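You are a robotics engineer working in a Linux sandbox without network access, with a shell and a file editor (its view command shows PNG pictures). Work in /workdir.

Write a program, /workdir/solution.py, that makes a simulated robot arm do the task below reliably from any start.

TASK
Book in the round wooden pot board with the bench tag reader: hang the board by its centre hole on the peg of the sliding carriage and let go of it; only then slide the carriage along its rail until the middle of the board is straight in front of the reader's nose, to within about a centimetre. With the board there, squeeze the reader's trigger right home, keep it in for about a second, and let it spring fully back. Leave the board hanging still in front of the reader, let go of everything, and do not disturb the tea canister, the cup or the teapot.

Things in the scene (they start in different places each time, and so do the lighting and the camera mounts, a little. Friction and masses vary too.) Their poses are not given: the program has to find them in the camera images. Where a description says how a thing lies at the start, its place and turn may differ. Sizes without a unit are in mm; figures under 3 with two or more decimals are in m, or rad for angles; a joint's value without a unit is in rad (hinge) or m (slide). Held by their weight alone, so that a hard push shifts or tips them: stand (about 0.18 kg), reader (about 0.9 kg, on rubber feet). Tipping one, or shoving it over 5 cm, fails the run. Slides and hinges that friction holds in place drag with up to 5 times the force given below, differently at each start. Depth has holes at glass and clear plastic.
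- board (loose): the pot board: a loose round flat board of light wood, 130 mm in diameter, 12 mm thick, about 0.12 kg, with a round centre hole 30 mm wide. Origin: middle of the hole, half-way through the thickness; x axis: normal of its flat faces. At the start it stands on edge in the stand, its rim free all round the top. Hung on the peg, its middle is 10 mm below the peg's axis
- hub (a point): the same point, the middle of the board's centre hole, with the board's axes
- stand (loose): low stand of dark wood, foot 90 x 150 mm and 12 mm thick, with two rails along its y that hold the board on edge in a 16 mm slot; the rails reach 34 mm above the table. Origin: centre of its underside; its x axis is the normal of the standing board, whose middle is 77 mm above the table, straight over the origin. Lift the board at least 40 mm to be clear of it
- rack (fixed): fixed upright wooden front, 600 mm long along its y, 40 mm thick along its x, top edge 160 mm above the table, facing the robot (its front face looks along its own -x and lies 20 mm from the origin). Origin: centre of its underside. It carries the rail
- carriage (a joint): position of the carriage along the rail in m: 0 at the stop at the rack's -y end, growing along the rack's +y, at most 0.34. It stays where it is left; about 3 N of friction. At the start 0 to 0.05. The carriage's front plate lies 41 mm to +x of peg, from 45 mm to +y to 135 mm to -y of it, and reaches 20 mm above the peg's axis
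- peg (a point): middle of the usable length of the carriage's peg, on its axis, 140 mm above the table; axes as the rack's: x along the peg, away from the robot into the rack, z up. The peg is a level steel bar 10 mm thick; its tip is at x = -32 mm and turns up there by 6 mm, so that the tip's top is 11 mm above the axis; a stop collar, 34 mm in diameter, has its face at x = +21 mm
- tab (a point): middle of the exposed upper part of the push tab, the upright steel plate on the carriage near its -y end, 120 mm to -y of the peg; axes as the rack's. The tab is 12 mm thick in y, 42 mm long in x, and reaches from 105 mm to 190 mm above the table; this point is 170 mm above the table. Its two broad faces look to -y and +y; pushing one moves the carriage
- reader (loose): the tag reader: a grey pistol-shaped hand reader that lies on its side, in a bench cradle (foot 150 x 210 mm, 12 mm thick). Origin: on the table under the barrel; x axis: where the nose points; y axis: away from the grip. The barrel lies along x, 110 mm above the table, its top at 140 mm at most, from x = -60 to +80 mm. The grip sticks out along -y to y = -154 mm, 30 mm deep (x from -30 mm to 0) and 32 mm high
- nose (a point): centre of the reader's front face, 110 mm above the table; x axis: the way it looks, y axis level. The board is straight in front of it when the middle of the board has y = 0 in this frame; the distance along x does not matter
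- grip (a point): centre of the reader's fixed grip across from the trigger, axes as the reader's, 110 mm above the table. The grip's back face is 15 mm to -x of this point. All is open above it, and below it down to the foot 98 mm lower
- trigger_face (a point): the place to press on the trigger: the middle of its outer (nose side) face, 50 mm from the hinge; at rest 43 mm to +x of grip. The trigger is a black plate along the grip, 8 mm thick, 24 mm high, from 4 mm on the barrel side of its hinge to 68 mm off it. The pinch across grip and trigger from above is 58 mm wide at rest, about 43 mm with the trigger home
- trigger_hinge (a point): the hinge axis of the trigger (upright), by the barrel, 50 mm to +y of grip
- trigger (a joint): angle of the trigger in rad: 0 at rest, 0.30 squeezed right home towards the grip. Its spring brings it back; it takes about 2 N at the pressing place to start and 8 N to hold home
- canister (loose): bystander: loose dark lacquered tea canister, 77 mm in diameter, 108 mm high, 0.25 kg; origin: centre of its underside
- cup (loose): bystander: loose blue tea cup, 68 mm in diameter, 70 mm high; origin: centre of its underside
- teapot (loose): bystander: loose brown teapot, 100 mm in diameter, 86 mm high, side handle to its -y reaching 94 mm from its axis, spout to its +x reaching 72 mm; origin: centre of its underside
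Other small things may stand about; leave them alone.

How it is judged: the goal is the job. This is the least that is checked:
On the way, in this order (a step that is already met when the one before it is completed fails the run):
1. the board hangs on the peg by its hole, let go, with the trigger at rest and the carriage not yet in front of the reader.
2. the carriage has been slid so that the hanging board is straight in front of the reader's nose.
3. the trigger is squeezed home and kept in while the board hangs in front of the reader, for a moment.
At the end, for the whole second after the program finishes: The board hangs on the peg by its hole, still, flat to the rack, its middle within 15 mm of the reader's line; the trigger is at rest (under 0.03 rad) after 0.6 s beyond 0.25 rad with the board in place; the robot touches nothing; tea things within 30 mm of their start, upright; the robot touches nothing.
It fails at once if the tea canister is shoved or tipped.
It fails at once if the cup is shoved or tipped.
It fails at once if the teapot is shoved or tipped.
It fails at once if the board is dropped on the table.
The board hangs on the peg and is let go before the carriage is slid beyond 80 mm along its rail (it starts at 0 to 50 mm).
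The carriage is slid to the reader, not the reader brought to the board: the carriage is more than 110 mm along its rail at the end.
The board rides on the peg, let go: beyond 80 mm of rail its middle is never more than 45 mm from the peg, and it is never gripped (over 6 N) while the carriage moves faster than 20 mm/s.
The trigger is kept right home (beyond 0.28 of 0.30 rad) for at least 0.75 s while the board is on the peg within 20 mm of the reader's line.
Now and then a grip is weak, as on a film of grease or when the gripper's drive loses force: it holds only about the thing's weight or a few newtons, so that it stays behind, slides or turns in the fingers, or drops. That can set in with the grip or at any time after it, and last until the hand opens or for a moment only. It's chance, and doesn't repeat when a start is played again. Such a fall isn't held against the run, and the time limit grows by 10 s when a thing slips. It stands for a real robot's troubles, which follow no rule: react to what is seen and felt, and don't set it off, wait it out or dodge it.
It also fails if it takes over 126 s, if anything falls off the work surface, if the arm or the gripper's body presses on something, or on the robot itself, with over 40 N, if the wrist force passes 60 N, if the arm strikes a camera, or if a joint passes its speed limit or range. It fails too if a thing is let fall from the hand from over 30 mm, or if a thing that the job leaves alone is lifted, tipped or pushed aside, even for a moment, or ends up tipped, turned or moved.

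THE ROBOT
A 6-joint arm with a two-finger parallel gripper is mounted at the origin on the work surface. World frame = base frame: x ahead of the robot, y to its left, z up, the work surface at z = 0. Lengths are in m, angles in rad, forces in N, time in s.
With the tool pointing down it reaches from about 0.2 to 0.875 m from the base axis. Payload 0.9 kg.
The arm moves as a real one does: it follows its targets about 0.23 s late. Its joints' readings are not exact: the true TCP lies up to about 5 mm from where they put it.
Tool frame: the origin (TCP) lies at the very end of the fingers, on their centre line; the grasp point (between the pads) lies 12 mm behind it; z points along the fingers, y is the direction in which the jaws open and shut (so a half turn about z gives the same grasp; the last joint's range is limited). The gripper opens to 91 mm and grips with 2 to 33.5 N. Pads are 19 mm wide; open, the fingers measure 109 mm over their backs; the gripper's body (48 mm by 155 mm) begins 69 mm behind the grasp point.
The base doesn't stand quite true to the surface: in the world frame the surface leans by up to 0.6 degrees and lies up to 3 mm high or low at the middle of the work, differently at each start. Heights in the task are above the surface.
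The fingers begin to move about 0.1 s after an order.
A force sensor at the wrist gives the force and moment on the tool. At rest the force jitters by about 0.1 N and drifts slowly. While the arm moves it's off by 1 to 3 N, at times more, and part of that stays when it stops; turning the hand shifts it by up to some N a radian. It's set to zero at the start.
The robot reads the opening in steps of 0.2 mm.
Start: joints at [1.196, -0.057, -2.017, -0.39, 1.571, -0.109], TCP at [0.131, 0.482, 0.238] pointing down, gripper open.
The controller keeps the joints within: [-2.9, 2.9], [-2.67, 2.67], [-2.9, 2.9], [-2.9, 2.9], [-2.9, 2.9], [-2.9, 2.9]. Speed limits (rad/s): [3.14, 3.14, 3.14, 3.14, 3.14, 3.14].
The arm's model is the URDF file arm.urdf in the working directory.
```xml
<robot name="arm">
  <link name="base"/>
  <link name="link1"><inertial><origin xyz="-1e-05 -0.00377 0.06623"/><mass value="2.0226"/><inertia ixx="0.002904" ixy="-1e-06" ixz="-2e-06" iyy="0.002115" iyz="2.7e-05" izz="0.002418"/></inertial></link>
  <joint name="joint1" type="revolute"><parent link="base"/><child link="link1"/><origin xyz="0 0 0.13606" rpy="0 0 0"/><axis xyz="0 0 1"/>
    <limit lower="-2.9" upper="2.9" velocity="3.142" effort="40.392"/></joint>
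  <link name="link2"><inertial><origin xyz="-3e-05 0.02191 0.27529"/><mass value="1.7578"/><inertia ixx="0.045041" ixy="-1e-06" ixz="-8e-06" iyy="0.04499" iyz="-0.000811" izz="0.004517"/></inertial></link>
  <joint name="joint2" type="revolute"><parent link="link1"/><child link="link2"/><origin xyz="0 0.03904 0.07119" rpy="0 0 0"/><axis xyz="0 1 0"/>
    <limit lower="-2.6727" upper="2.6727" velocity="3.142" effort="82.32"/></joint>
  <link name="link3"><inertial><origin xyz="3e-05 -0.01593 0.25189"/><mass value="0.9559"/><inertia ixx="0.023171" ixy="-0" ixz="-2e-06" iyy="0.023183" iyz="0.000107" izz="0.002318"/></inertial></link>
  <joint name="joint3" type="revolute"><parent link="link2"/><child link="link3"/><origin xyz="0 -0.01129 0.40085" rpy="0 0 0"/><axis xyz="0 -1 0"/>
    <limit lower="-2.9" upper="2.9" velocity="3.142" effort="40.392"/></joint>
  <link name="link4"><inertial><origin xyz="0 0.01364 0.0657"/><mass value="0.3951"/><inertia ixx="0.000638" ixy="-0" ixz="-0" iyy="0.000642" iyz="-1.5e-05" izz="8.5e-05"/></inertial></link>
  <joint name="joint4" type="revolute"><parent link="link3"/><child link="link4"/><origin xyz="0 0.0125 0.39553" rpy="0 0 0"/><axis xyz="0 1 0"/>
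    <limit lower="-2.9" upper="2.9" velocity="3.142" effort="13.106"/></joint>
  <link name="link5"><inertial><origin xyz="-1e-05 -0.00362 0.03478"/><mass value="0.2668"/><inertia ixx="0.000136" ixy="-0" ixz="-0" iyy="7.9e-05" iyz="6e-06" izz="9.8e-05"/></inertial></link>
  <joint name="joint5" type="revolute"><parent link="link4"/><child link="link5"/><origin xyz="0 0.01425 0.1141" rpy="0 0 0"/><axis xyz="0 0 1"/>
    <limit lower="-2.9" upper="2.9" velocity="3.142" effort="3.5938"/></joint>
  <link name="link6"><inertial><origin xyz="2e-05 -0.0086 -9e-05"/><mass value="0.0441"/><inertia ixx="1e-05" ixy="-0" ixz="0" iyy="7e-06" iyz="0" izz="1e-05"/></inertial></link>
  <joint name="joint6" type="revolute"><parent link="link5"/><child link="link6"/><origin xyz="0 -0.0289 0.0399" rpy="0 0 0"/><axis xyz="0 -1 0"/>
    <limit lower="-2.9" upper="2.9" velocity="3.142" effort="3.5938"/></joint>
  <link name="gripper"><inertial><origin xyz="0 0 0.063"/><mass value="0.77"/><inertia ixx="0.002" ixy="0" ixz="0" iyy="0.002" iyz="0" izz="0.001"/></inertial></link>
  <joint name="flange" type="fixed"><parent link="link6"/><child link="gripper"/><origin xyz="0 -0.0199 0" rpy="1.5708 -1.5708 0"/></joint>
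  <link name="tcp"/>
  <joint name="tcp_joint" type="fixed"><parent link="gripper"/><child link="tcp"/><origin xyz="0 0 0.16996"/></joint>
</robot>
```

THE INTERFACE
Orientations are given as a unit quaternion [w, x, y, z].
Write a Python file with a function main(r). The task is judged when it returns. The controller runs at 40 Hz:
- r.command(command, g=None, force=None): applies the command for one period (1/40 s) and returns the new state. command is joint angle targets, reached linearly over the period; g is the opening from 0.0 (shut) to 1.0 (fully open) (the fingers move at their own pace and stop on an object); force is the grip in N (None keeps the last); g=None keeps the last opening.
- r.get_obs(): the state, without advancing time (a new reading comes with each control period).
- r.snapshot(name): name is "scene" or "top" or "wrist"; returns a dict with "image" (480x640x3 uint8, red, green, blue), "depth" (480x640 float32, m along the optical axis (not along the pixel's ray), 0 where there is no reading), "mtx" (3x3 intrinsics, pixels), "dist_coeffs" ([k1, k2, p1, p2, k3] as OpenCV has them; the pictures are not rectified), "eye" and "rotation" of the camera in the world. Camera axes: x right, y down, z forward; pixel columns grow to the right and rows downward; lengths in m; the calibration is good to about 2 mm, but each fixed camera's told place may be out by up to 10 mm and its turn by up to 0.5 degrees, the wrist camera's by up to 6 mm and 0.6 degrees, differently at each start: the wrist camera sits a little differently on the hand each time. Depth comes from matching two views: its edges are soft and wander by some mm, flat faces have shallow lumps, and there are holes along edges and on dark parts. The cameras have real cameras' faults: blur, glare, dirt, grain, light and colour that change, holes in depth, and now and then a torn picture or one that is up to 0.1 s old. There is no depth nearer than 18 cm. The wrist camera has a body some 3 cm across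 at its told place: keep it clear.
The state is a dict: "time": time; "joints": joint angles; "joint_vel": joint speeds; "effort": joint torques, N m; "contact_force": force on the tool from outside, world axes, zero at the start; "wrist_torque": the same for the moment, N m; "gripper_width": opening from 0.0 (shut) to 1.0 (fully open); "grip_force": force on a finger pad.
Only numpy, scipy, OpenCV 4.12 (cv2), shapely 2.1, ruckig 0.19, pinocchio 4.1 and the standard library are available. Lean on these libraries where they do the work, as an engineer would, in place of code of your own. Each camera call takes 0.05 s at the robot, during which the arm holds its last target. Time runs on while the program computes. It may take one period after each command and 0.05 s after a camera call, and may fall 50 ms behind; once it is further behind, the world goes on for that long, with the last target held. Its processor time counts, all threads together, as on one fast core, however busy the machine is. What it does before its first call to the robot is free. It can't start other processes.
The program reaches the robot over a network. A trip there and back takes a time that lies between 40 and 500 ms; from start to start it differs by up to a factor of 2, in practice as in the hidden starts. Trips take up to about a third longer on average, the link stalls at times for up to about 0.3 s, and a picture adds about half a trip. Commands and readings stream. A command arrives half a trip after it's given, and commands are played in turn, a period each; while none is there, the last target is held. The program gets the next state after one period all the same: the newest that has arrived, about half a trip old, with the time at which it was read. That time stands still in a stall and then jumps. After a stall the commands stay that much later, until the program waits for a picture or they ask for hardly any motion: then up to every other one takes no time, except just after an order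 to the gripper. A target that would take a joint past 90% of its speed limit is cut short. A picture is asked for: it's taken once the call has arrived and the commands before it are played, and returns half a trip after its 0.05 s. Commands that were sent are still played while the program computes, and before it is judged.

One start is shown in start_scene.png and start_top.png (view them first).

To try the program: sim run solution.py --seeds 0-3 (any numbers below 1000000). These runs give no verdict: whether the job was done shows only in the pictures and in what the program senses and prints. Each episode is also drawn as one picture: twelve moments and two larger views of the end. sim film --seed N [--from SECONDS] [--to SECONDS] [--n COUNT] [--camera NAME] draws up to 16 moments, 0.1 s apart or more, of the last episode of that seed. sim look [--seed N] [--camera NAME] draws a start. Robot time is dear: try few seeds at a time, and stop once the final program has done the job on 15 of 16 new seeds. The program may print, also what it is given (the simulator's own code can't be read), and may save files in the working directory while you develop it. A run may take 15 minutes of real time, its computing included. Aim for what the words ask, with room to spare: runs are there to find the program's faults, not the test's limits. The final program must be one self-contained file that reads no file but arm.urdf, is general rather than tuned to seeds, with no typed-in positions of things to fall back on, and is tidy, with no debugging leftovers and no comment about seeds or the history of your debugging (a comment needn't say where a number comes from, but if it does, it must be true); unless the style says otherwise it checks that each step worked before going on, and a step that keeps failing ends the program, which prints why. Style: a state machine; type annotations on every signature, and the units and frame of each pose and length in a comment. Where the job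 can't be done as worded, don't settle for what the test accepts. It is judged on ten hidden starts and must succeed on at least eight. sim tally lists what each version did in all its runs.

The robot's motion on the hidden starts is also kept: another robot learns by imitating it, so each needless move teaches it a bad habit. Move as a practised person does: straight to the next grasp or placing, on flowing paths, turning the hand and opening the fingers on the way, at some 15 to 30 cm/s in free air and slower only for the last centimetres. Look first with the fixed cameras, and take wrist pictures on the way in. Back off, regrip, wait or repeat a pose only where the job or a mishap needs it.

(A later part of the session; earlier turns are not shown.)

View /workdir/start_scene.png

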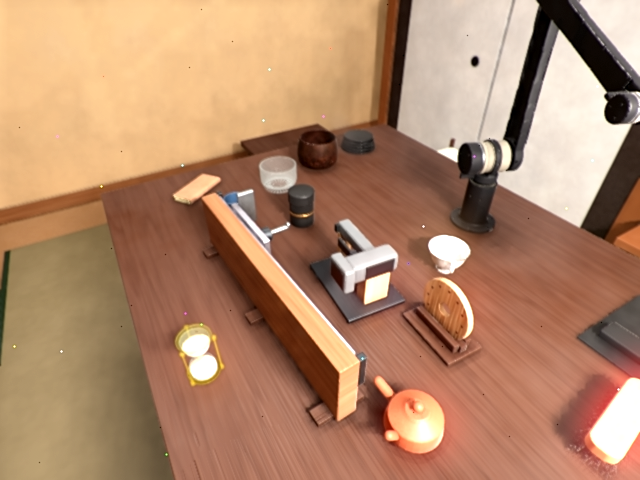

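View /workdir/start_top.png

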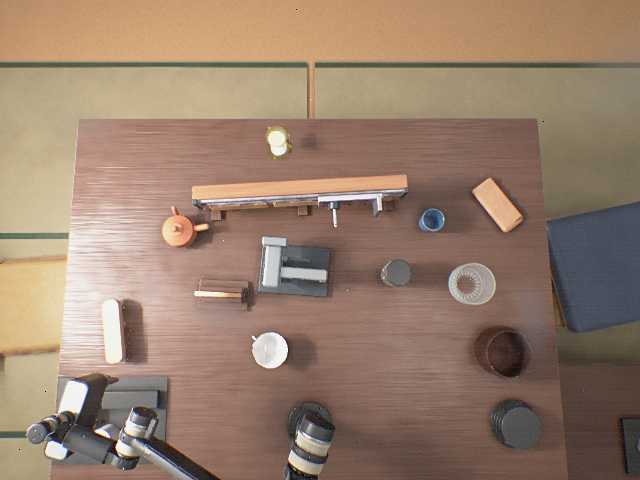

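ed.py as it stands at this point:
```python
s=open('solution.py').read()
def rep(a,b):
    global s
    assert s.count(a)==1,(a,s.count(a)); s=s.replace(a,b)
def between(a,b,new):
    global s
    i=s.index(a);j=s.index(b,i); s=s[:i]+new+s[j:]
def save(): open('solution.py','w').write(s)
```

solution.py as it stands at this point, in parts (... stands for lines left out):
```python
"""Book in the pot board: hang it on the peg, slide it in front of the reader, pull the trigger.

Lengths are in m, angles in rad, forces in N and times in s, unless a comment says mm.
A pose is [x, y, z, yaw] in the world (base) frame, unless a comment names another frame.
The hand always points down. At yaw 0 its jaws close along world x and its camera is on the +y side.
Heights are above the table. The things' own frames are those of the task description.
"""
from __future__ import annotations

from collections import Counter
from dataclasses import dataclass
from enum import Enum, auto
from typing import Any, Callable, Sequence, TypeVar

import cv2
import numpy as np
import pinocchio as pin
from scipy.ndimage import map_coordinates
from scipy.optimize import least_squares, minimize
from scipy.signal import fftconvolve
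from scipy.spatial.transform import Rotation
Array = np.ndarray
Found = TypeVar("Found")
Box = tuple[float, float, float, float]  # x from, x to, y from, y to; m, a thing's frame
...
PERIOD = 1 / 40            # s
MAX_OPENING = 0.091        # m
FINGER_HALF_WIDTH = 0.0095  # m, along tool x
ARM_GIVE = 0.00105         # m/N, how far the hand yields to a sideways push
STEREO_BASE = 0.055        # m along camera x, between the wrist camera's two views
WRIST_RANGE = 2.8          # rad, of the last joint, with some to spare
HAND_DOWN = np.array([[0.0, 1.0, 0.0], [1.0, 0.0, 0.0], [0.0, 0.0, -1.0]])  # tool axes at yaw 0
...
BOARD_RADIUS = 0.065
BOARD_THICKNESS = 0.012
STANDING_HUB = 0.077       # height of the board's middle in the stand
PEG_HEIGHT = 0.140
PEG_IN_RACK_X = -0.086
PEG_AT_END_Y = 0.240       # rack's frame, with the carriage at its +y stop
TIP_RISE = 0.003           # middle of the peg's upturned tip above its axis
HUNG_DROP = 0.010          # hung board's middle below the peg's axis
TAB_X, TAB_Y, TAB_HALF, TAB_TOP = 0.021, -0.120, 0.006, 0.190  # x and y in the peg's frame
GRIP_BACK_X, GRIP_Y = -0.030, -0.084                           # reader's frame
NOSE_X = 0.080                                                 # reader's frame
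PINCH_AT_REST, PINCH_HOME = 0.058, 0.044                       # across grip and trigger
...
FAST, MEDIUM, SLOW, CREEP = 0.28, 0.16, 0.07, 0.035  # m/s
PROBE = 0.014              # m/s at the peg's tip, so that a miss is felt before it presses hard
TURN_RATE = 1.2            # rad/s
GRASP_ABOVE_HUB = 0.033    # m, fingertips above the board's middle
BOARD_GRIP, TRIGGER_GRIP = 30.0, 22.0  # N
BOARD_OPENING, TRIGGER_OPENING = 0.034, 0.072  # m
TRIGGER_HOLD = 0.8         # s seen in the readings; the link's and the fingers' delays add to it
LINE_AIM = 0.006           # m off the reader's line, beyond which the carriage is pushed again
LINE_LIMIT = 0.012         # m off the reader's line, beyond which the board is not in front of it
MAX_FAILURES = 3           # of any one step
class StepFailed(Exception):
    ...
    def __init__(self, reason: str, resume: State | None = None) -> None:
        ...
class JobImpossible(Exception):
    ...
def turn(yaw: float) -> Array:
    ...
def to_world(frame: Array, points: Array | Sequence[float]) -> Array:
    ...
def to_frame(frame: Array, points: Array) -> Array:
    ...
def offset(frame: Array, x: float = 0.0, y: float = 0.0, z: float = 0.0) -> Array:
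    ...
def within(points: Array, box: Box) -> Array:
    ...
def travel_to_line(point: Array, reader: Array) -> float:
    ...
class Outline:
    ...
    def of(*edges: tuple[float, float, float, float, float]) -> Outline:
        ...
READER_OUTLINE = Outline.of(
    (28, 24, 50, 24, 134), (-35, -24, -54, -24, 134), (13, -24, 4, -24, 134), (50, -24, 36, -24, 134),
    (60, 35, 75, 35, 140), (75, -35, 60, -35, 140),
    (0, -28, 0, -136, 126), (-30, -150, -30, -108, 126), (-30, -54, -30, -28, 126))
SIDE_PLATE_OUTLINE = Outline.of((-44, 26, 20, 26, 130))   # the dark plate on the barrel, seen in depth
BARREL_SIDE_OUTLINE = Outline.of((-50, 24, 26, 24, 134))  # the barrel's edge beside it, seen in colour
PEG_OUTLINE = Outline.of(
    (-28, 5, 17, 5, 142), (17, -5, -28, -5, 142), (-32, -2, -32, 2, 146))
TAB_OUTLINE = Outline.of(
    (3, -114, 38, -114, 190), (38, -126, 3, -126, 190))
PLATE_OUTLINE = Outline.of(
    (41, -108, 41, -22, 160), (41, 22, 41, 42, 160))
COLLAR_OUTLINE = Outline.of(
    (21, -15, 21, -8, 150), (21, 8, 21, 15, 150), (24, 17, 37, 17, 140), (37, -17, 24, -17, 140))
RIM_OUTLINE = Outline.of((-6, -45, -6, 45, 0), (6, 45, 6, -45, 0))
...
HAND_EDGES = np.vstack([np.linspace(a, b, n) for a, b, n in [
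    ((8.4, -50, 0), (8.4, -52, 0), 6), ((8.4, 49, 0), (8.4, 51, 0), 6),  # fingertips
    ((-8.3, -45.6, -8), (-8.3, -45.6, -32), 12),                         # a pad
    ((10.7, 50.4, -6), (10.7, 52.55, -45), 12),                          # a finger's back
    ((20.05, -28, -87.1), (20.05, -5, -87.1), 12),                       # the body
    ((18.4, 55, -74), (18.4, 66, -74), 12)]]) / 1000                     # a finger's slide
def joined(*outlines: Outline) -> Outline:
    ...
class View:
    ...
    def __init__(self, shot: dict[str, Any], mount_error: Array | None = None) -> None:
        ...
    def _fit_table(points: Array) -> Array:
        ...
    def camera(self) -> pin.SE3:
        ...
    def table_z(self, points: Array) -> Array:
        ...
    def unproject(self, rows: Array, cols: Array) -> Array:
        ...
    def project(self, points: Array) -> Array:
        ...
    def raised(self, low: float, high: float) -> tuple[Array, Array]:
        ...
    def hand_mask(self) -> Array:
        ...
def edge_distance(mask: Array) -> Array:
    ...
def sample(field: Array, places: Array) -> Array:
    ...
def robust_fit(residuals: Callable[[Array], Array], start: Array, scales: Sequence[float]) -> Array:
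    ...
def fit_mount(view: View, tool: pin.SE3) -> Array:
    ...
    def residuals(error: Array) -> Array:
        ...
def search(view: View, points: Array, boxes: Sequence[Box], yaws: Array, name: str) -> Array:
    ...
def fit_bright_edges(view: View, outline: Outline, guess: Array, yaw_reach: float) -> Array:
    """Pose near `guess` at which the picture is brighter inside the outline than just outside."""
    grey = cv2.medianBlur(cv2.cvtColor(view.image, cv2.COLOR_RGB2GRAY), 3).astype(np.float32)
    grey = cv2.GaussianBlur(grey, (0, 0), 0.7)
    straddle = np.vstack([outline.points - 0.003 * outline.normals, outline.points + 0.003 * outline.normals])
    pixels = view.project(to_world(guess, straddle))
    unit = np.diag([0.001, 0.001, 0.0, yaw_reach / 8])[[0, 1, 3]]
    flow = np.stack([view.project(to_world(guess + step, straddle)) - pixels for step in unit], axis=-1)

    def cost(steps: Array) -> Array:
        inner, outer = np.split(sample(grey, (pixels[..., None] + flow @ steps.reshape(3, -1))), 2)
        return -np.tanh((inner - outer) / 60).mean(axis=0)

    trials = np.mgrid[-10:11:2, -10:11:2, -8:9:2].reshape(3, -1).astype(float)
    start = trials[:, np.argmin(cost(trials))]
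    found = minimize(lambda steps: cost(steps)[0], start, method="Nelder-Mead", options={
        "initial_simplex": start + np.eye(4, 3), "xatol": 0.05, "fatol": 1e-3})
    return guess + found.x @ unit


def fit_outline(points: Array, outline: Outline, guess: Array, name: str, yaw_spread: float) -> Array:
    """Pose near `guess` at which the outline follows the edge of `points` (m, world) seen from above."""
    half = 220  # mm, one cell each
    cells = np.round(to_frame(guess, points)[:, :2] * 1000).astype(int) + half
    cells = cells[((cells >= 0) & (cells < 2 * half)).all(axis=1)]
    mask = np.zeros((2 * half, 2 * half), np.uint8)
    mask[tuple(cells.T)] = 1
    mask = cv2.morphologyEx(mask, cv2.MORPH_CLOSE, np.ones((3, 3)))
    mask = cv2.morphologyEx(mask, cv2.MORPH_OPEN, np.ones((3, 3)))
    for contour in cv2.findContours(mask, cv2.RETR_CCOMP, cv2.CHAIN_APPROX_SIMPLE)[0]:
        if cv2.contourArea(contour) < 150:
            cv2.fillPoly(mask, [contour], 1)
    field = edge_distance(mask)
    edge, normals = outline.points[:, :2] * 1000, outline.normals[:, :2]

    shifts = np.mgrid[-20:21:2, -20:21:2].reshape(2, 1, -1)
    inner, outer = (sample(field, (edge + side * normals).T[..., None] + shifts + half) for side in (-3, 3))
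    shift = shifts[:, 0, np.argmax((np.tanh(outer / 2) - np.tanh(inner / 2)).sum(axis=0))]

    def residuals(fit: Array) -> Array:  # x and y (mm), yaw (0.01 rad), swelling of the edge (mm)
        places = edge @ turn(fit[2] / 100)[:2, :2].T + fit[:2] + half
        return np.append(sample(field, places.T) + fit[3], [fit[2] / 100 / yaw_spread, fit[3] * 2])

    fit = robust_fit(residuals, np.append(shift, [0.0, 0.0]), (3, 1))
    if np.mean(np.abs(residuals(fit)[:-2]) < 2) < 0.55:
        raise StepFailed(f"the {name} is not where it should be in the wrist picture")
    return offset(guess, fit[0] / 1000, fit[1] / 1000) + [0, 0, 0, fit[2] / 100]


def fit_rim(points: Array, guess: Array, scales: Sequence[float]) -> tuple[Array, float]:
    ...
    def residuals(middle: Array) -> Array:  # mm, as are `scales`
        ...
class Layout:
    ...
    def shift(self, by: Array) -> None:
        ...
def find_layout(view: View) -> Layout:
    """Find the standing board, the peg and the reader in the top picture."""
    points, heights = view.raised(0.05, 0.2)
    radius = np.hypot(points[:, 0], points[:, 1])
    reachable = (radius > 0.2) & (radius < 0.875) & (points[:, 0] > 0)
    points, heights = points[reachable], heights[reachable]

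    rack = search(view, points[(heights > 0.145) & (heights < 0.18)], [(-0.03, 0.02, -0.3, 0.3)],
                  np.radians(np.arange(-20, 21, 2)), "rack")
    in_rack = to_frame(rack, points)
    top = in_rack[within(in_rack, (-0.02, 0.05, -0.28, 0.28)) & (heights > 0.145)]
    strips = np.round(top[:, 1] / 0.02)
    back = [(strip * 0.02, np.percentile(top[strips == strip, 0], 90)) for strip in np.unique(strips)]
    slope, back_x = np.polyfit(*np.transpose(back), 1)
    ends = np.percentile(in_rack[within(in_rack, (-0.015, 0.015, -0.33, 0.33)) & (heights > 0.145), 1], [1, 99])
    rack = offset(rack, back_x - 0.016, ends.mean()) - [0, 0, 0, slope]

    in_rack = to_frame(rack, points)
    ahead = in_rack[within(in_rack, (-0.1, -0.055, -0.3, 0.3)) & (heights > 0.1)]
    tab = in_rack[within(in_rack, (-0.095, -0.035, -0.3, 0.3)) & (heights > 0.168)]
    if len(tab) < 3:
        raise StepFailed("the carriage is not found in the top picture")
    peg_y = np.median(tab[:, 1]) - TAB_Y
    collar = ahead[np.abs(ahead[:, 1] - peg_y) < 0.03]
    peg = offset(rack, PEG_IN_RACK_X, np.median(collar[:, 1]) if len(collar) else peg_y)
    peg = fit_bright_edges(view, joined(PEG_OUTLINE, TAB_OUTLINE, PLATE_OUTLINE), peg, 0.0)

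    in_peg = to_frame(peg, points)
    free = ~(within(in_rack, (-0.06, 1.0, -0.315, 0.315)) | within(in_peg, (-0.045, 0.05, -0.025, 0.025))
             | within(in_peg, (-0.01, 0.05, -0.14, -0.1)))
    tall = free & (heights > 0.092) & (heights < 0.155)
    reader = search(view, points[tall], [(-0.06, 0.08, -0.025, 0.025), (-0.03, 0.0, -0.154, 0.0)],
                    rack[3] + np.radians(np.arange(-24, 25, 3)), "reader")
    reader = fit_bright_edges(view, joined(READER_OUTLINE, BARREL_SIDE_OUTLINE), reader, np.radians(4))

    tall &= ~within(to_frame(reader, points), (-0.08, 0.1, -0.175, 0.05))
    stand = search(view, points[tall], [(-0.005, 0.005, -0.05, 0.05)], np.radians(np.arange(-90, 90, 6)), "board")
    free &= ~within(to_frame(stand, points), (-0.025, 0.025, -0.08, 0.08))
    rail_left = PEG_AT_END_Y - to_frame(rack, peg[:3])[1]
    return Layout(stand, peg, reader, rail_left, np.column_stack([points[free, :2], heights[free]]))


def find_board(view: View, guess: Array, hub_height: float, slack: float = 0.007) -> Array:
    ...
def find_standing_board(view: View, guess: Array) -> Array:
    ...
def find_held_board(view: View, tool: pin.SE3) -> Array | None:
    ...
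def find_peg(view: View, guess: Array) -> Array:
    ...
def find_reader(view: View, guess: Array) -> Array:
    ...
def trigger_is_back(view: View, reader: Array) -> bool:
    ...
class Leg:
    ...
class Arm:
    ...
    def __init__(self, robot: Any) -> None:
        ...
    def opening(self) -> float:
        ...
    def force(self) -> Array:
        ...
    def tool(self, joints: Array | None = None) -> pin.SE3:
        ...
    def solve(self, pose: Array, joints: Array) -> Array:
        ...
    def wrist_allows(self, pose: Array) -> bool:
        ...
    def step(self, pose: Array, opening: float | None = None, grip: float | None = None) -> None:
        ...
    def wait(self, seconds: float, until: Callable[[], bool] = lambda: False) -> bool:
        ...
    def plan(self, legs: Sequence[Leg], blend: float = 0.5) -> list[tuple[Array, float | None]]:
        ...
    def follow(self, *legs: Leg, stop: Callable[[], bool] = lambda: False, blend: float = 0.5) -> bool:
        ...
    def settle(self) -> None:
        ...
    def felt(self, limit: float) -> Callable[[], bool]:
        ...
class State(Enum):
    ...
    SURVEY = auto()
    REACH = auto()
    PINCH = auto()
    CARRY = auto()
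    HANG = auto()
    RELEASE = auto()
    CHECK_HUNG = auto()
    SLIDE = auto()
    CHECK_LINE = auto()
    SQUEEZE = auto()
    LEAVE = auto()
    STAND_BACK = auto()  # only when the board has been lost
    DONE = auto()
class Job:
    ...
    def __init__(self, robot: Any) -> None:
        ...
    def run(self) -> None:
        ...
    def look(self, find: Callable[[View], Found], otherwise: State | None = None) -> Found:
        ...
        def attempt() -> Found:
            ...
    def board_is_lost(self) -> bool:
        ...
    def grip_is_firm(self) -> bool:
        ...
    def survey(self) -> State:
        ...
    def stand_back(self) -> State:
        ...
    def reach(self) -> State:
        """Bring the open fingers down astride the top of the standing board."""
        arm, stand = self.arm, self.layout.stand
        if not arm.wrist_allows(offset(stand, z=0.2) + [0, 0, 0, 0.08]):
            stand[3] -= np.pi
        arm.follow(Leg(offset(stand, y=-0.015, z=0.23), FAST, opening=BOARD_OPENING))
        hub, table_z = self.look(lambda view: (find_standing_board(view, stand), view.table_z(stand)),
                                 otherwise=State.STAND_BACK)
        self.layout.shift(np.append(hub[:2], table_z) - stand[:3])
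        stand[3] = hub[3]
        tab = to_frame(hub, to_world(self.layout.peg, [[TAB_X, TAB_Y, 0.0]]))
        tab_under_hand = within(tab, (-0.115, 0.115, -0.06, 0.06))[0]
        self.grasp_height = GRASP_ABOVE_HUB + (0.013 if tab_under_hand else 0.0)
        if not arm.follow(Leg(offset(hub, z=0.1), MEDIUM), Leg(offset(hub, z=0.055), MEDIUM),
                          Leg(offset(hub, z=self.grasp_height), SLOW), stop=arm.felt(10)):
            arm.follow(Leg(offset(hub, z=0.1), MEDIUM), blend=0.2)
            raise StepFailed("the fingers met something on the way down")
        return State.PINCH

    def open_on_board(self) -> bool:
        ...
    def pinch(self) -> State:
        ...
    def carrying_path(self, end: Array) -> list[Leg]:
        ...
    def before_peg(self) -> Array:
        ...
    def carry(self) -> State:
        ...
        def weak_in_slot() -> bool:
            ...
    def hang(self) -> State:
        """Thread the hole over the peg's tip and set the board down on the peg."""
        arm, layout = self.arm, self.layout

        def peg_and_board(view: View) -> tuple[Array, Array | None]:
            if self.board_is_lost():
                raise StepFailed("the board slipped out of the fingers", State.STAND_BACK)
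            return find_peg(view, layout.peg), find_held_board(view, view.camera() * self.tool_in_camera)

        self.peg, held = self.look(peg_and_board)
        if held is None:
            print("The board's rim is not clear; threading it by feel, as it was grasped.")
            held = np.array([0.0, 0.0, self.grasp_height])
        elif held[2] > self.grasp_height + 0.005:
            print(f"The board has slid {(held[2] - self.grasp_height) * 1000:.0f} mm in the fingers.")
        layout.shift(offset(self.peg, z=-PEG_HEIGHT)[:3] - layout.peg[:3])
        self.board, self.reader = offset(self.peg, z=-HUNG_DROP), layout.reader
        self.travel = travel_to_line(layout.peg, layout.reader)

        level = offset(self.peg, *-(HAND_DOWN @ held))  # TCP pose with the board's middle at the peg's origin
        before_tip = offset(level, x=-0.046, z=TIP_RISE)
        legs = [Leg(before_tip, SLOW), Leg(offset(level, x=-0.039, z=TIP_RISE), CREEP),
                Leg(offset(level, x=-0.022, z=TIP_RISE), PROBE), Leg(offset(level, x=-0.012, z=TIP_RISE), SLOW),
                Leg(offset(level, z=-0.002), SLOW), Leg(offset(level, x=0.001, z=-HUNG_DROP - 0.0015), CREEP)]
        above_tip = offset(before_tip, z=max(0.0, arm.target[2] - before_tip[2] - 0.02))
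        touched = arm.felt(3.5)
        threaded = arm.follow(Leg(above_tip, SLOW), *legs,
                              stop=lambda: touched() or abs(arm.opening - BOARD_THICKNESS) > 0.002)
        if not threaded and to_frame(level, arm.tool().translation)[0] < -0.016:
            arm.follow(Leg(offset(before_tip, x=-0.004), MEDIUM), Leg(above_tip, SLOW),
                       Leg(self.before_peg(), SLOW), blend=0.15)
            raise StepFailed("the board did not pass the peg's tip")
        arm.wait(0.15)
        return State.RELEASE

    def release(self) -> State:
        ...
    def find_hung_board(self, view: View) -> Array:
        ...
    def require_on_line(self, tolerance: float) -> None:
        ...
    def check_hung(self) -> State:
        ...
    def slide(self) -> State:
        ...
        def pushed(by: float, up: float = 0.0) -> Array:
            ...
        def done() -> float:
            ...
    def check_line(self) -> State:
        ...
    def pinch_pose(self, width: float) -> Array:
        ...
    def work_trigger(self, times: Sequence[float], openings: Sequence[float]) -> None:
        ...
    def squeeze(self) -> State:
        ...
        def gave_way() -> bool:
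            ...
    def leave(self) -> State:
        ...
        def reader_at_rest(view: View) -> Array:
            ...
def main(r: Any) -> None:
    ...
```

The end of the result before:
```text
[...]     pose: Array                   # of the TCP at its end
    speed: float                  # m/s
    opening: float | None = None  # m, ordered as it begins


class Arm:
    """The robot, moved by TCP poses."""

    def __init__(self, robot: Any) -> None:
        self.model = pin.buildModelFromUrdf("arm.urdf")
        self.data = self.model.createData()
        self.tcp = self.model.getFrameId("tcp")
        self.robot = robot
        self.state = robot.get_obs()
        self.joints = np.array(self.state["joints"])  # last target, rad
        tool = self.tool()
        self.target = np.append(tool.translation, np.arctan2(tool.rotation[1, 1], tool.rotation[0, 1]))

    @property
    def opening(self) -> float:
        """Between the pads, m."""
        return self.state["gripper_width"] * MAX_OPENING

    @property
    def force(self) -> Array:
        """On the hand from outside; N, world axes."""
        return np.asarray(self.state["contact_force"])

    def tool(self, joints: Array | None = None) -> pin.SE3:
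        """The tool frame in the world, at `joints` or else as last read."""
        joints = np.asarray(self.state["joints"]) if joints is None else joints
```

```bash
cd /workdir; python3 - <<'E'
from ed import *
rep('''"""Pose near `guess` at which the picture is brighter inside the outline than just outside."""''','''"""Pose within about 1 cm and `yaw_reach` (rad) of `guess` at which the outline is brighter inside than out."""''')
rep('''follows the edge of `points` (m, world) seen from above."""''','''follows the edge of `points` (m, world) seen from above.

    `yaw_spread` (rad) is how far the guess's yaw is trusted to be out.
    """''')
rep("    rack = search(view, points[(h","    # The rack, straightened along its back edge and centred between its ends; boxes in m, rack's frame.\n    rack = search(view, points[(h")
rep("""    in_rack = to_frame(rack, points)
    ahead""","""    # The carriage, by the tab that stands above the rack and the collar that sticks out in front.
    in_rack = to_frame(rack, points)
    ahead""")
rep("    in_peg = to_frame(peg, points)\n","    # The reader and the board, among what is left; boxes in m, each in its thing's frame.\n    in_peg = to_frame(peg, points)\n")
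rep("tab_under_hand = within(tab, (-0.115, 0.115, -0.06, 0.06))[0]","tab_under_hand = within(tab, (-0.115, 0.115, -0.06, 0.06))[0]  # m, board's frame: the body's footprint")
rep("        before_tip = offset(level,","        # The offsets from `level` are the places of the board's middle; m, peg's frame.\n        before_tip = offset(level,")
rep("        self.board, self.reader = offset(self.peg, z=-HUNG_DROP), layout.reader\n","        self.board, self.reader = offset(self.peg, z=-HUNG_DROP), layout.reader\n")
rep("import Counter\n","import Counter\n")
rep("Heights are above the table.","Heights are above the table, and the lengths in offset(frame, ...) are along that frame's axes.\n")
rep("\n The things' own","\nThe things' own")
save()
E
head -9 solution.py; awk 'length>120' solution.py; sim run solution.py --seeds 300-307
```

```text
"""Book in the pot board: hang it on the peg, slide it in front of the reader, pull the trigger.

Lengths are in m, angles in rad, forces in N and times in s, unless a comment says mm.
A pose is [x, y, z, yaw] in the world (base) frame, unless a comment names another frame.
The hand always points down. At yaw 0 its jaws close along world x and its camera is on the +y side.
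Heights are above the table, and the lengths in offset(frame, ...) are along that frame's axes.
The things' own frames are those of the task description.
"""
from __future__ import annotations
seed 300: ran (29.51 s, 0.18 s of it while the program computed)
  peaks (forces smoothed over 0.04 s; joint_speed as a share of its limit): {'wrist_N': 12.44, 'joint_speed': 0.25}
  printed:
    The trigger was home, at a pinch of 44.2 mm.
    The trigger is back, and the board is -0.1 mm off the reader's line.
    Booked in after 28.0 s.
seed 301: ran (27.43 s, 0.2 s of it while the program computed)
  peaks (forces smoothed over 0.04 s; joint_speed as a share of its limit): {'wrist_N': 17.05, 'joint_speed': 0.24}
  printed:
    The trigger was home, at a pinch of 44.2 mm.
    The trigger is back, and the board is 2.6 mm off the reader's line.
    Booked in after 26.0 s.
seed 302: ran (28.67 s, 0.18 s of it while the program computed)
  peaks (forces smoothed over 0.04 s; joint_speed as a share of its limit): {'wrist_N': 9.16, 'joint_speed': 0.31}
  printed:
    The trigger was home, at a pinch of 44.2 mm.
    The trigger is back, and the board is -0.3 mm off the reader's line.
    Booked in after 27.2 s.
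seed 303: ran (30.05 s, 0.17 s of it while the program computed)
  peaks (forces smoothed over 0.04 s; joint_speed as a share of its limit): {'wrist_N': 14.81, 'joint_speed': 0.33}
  printed:
    The trigger was home, at a pinch of 44.4 mm.
    The trigger is back, and the board is 0.1 mm off the reader's line.
    Booked in after 28.6 s.
seed 304: ran (1.69 s)
  peaks (forces smoothed over 0.04 s; joint_speed as a share of its limit): {'wrist_N': 0.01, 'joint_speed': 0.0}
  printed:
    The job cannot be done as worded: the reader's line is 61 mm beyond the end of the rail.
seed 305: ran (28.17 s, 0.17 s of it while the program computed)
  peaks (forces smoothed over 0.04 s; joint_speed as a share of its limit): {'wrist_N': 6.26, 'joint_speed': 0.28}
  printed:
    The trigger was home, at a pinch of 44.2 mm.
    The trigger is back, and the board is -3.4 mm off the reader's line.
    Booked in after 26.7 s.
seed 306: ran (32.07 s, 0.14 s of it while the program computed)
  peaks (forces smoothed over 0.04 s; joint_speed as a share of its limit): {'wrist_N': 14.9, 'joint_speed': 0.31}
  printed:
    The trigger was home, at a pinch of 44.4 mm.
    The trigger is back, and the board is 0.8 mm off the reader's line.
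    Booked in after 30.6 s.
seed 307: ran (29.99 s, 0.13 s of it while the program computed)
  peaks (forces smoothed over 0.04 s; joint_speed as a share of its limit): {'wrist_N': 12.21, 'joint_speed': 0.4}
  printed:
    The trigger was home, at a pinch of 44.2 mm.
    The trigger is back, and the board is -2.9 mm off the reader's line.
    Booked in after 28.6 s.
seed 300 drawn, picture: /workdir/pics/film_89_300.png
seed 301 drawn, picture: /workdir/pics/film_89_301.png
seed 302 drawn, picture: /workdir/pics/film_89_302.png
seed 303 drawn, picture: /workdir/pics/film_89_303.png
seed 305 drawn, picture: /workdir/pics/film_89_305.png
seed 306 drawn, picture: /workdir/pics/film_89_306.png
seed 307 drawn, picture: /workdir/pics/film_89_307.png
8 run
```

```bash
cd /workdir; sim run solution.py --seeds 308-316
```

```text
seed 308: ran (28.39 s, 0.23 s of it while the program computed)
  peaks (forces smoothed over 0.04 s; joint_speed as a share of its limit): {'wrist_N': 13.13, 'joint_speed': 0.22}
  printed:
    The trigger was home, at a pinch of 43.7 mm.
    The trigger is back, and the board is 1.5 mm off the reader's line.
    Booked in after 26.9 s.
seed 309: ran (27.9 s, 0.17 s of it while the program computed)
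  peaks (forces smoothed over 0.04 s; joint_speed as a share of its limit): {'wrist_N': 16.18, 'joint_speed': 0.31}
  printed:
    The trigger was home, at a pinch of 44.0 mm.
    The trigger is back, and the board is -1.8 mm off the reader's line.
    Booked in after 26.5 s.
seed 310: ran (1.8 s, 0.17 s of it while the program computed)
  peaks (forces smoothed over 0.04 s; joint_speed as a share of its limit): {'wrist_N': 0.01, 'joint_speed': 0.0}
  printed:
    The job cannot be done as worded: the reader's line is 54 mm beyond the end of the rail.
seed 311: ran (1.82 s, 0.08 s of it while the program computed)
  peaks (forces smoothed over 0.04 s; joint_speed as a share of its limit): {'wrist_N': 0.01, 'joint_speed': 0.0}
  printed:
    The job cannot be done as worded: the reader's line is 26 mm beyond the end of the rail.
seed 312: ran (28.67 s, 0.42 s of it while the program computed)
  peaks (forces smoothed over 0.04 s; joint_speed as a share of its limit): {'wrist_N': 14.22, 'joint_speed': 0.3}
  printed:
    The trigger was home, at a pinch of 44.0 mm.
    The trigger is back, and the board is -2.0 mm off the reader's line.
    Booked in after 27.2 s.
seed 313: ran (28.61 s, 0.41 s of it while the program computed)
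  peaks (forces smoothed over 0.04 s; joint_speed as a share of its limit): {'wrist_N': 13.49, 'joint_speed': 0.22}
  printed:
    The trigger was home, at a pinch of 44.4 mm.
    The trigger is back, and the board is -2.0 mm off the reader's line.
    Booked in after 27.2 s.
seed 314: ran (28.1 s, 0.08 s of it while the program computed)
  peaks (forces smoothed over 0.04 s; joint_speed as a share of its limit): {'wrist_N': 12.05, 'joint_speed': 0.2}
  printed:
    The trigger was home, at a pinch of 44.0 mm.
    The trigger is back, and the board is -2.0 mm off the reader's line.
    Booked in after 26.7 s.
seed 315: ran (28.99 s, 0.2 s of it while the program computed)
  peaks (forces smoothed over 0.04 s; joint_speed as a share of its limit): {'wrist_N': 16.49, 'joint_speed': 0.37}
  printed:
    The trigger was home, at a pinch of 44.0 mm.
    The trigger is back, and the board is -0.6 mm off the reader's line.
    Booked in after 27.6 s.
seed 316: ran (29.58 s, 0.07 s of it while the program computed)
  peaks (forces smoothed over 0.04 s; joint_speed as a share of its limit): {'wrist_N': 10.54, 'joint_speed': 0.33}
  printed:
    The trigger was home, at a pinch of 44.2 mm.
    The trigger is back, and the board is -0.5 mm off the reader's line.
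    Booked in after 28.1 s.
seed 308 drawn, picture: /workdir/pics/film_98_308.png
seed 309 drawn, picture: /workdir/pics/film_98_309.png
seed 312 drawn, picture: /workdir/pics/film_98_312.png
seed 313 drawn, picture: /workdir/pics/film_98_313.png
seed 314 drawn, picture: /workdir/pics/film_98_314.png
seed 315 drawn, picture: /workdir/pics/film_98_315.png
seed 316 drawn, picture: /workdir/pics/film_98_316.png
9 run
```

```bash
cd /workdir; sim run solution.py --seeds 317-318; python3 -c "
import cv2,numpy as np,glob,re
fs=sorted(glob.glob('pics/film_*_3[01]?.png'),key=lambda f:f[-7:]);ims=[]
for f in fs:
    im=cv2.imread(f);a=im[675:1010,130:600];b=im[790:1010,700:1100];c=im[0:225,0:300];d=im[450:675,900:1200]
    t=np.hstack([cv2.resize(a,(315,225)),c[:,60:260],d[:,60:260]]);cv2.putText(t,f[-7:-4],(3,20),0,.7,(0,255,255),2);ims.append(t)
ims+=[ims[0]*0]*(-len(ims)%2)
cv2.imwrite('m.png',np.vstack([np.hstack(ims[i:i+2]) for i in range(0,len(ims),2)]))"; sim tally | tail -20
```

View /workdir/m.png

```text
seed 317: ran (34.41 s, 0.08 s of it while the program computed)
  peaks (forces smoothed over 0.04 s; joint_speed as a share of its limit): {'wrist_N': 9.06, 'joint_speed': 0.27}
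  printed:
    20.8 s, CHECK_LINE: the board is 6 mm off the reader's line
    The trigger was home, at a pinch of 44.0 mm.
    The trigger is back, and the board is 3.8 mm off the reader's line.
    Booked in after 33.0 s.
seed 318: ran (28.67 s)
  peaks (forces smoothed over 0.04 s; joint_speed as a share of its limit): {'wrist_N': 16.54, 'joint_speed': 0.31}
  printed:
    The trigger was home, at a pinch of 44.4 mm.
    The trigger is back, and the board is 1.9 mm off the reader's line.
    Booked in after 27.3 s.
seed 317 drawn, picture: /workdir/pics/film_100_317.png
seed 318 drawn, picture: /workdir/pics/film_100_318.png
2 run
version 1, grab.py: 10 runs, on seeds 0-9; peak wrist force 0 N, highest fall 0 mm, largest shift of a thing to be left alone 0 mm
version 2, survey.py: 2 runs, on seeds 0-1; peak wrist force 2 N, highest fall 0 mm, largest shift of a thing to be left alone 9 mm
version 3, rec.py: 10 runs, on seeds 0-7; peak wrist force 17 N, highest fall 0 mm, largest shift of a thing to be left alone 2 mm
version 4, inj1.py: 2 runs, on seeds 1-2; peak wrist force 53 N, highest fall 0 mm, largest shift of a thing to be left alone 1 mm
version 5, inj2.py: 2 runs, on seeds 8-9; peak wrist force 50 N, highest fall 14 mm, largest shift of a thing to be left alone 1 mm
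version 6, inj3.py: 1 runs, on seeds 8; peak wrist force 22 N, highest fall 2 mm, largest shift of a thing to be left alone 0 mm
version 7, solution.py: 8 runs, on seeds 100-107; peak wrist force 32 N, highest fall 1 mm, largest shift of a thing to be left alone 2 mm
version 8, grab2.py: 41 runs, on seeds 104,200-239; peak wrist force 0 N, highest fall 0 mm, largest shift of a thing to be left alone 0 mm
version 9, solution.py: 5 runs, on seeds 104,200,219,221,226; peak wrist force 17 N, highest fall 0 mm, largest shift of a thing to be left alone 1 mm
version 10, solution.py as it stands: 19 runs, on seeds 300-318; peak wrist force 17 N, highest fall 0 mm, largest shift of a thing to be left alone 2 mm
```

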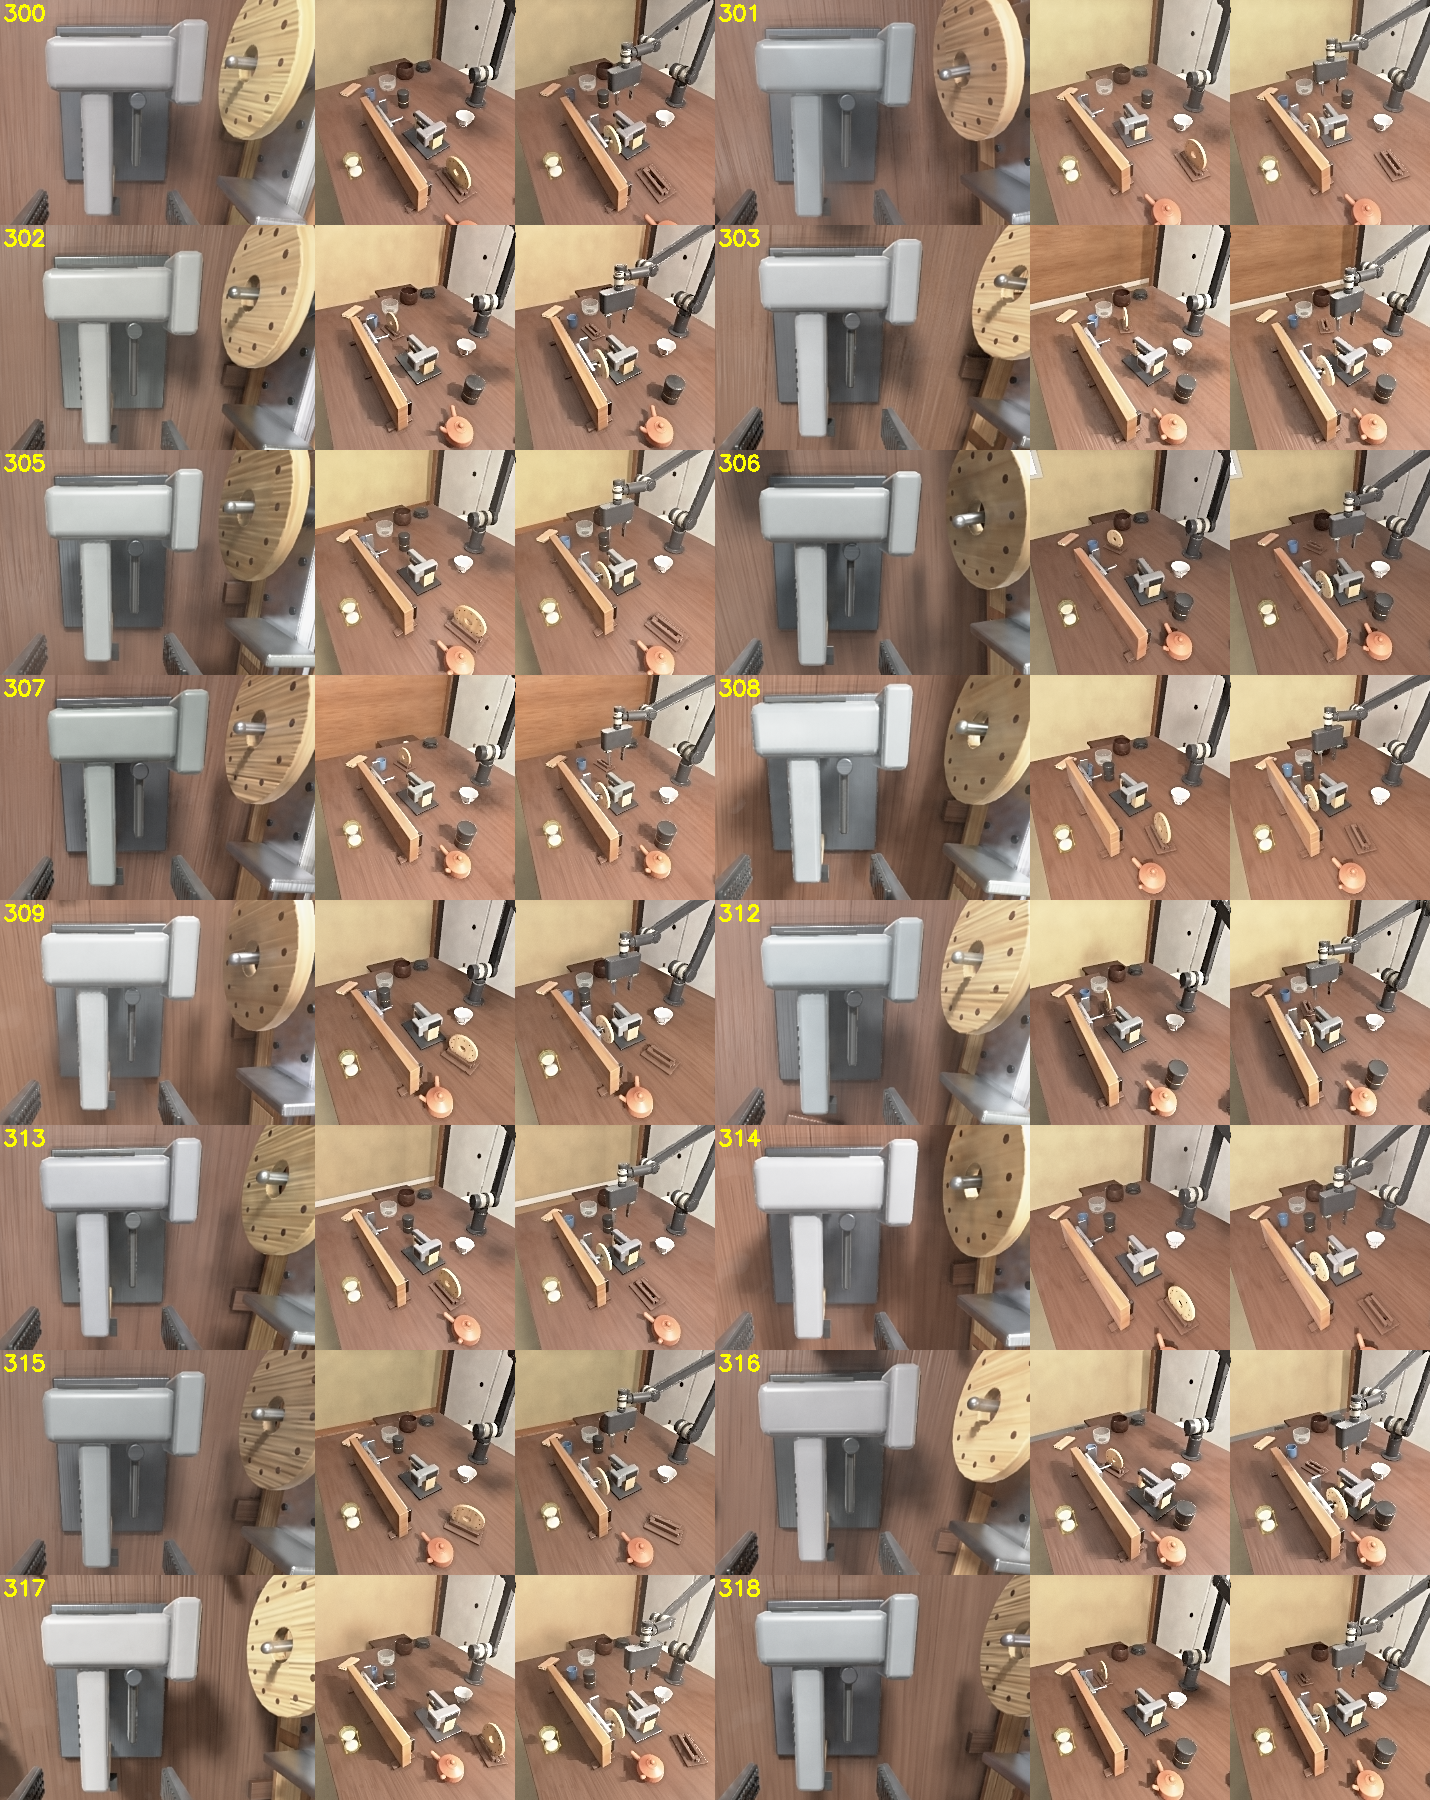

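```bash
cd /workdir; mkdir -p dev; mv t[0-9]*.py inj*.py rec.py grab*.py survey.py core.py util.py dev.py ed.py pl.py sol_dbg.py g.log m*.png data dev/; rm -rf __pycache__; ls; sim tally | tail -1; grep -n -i "seed\|open(" solution.py
```

```text
arm.urdf
dev
pics
solution.py
start_scene.png
start_top.png
version 10, solution.py as it stands: 19 runs, on seeds 300-318; peak wrist force 17 N, highest fall 0 mm, largest shift of a thing to be left alone 2 mm
```

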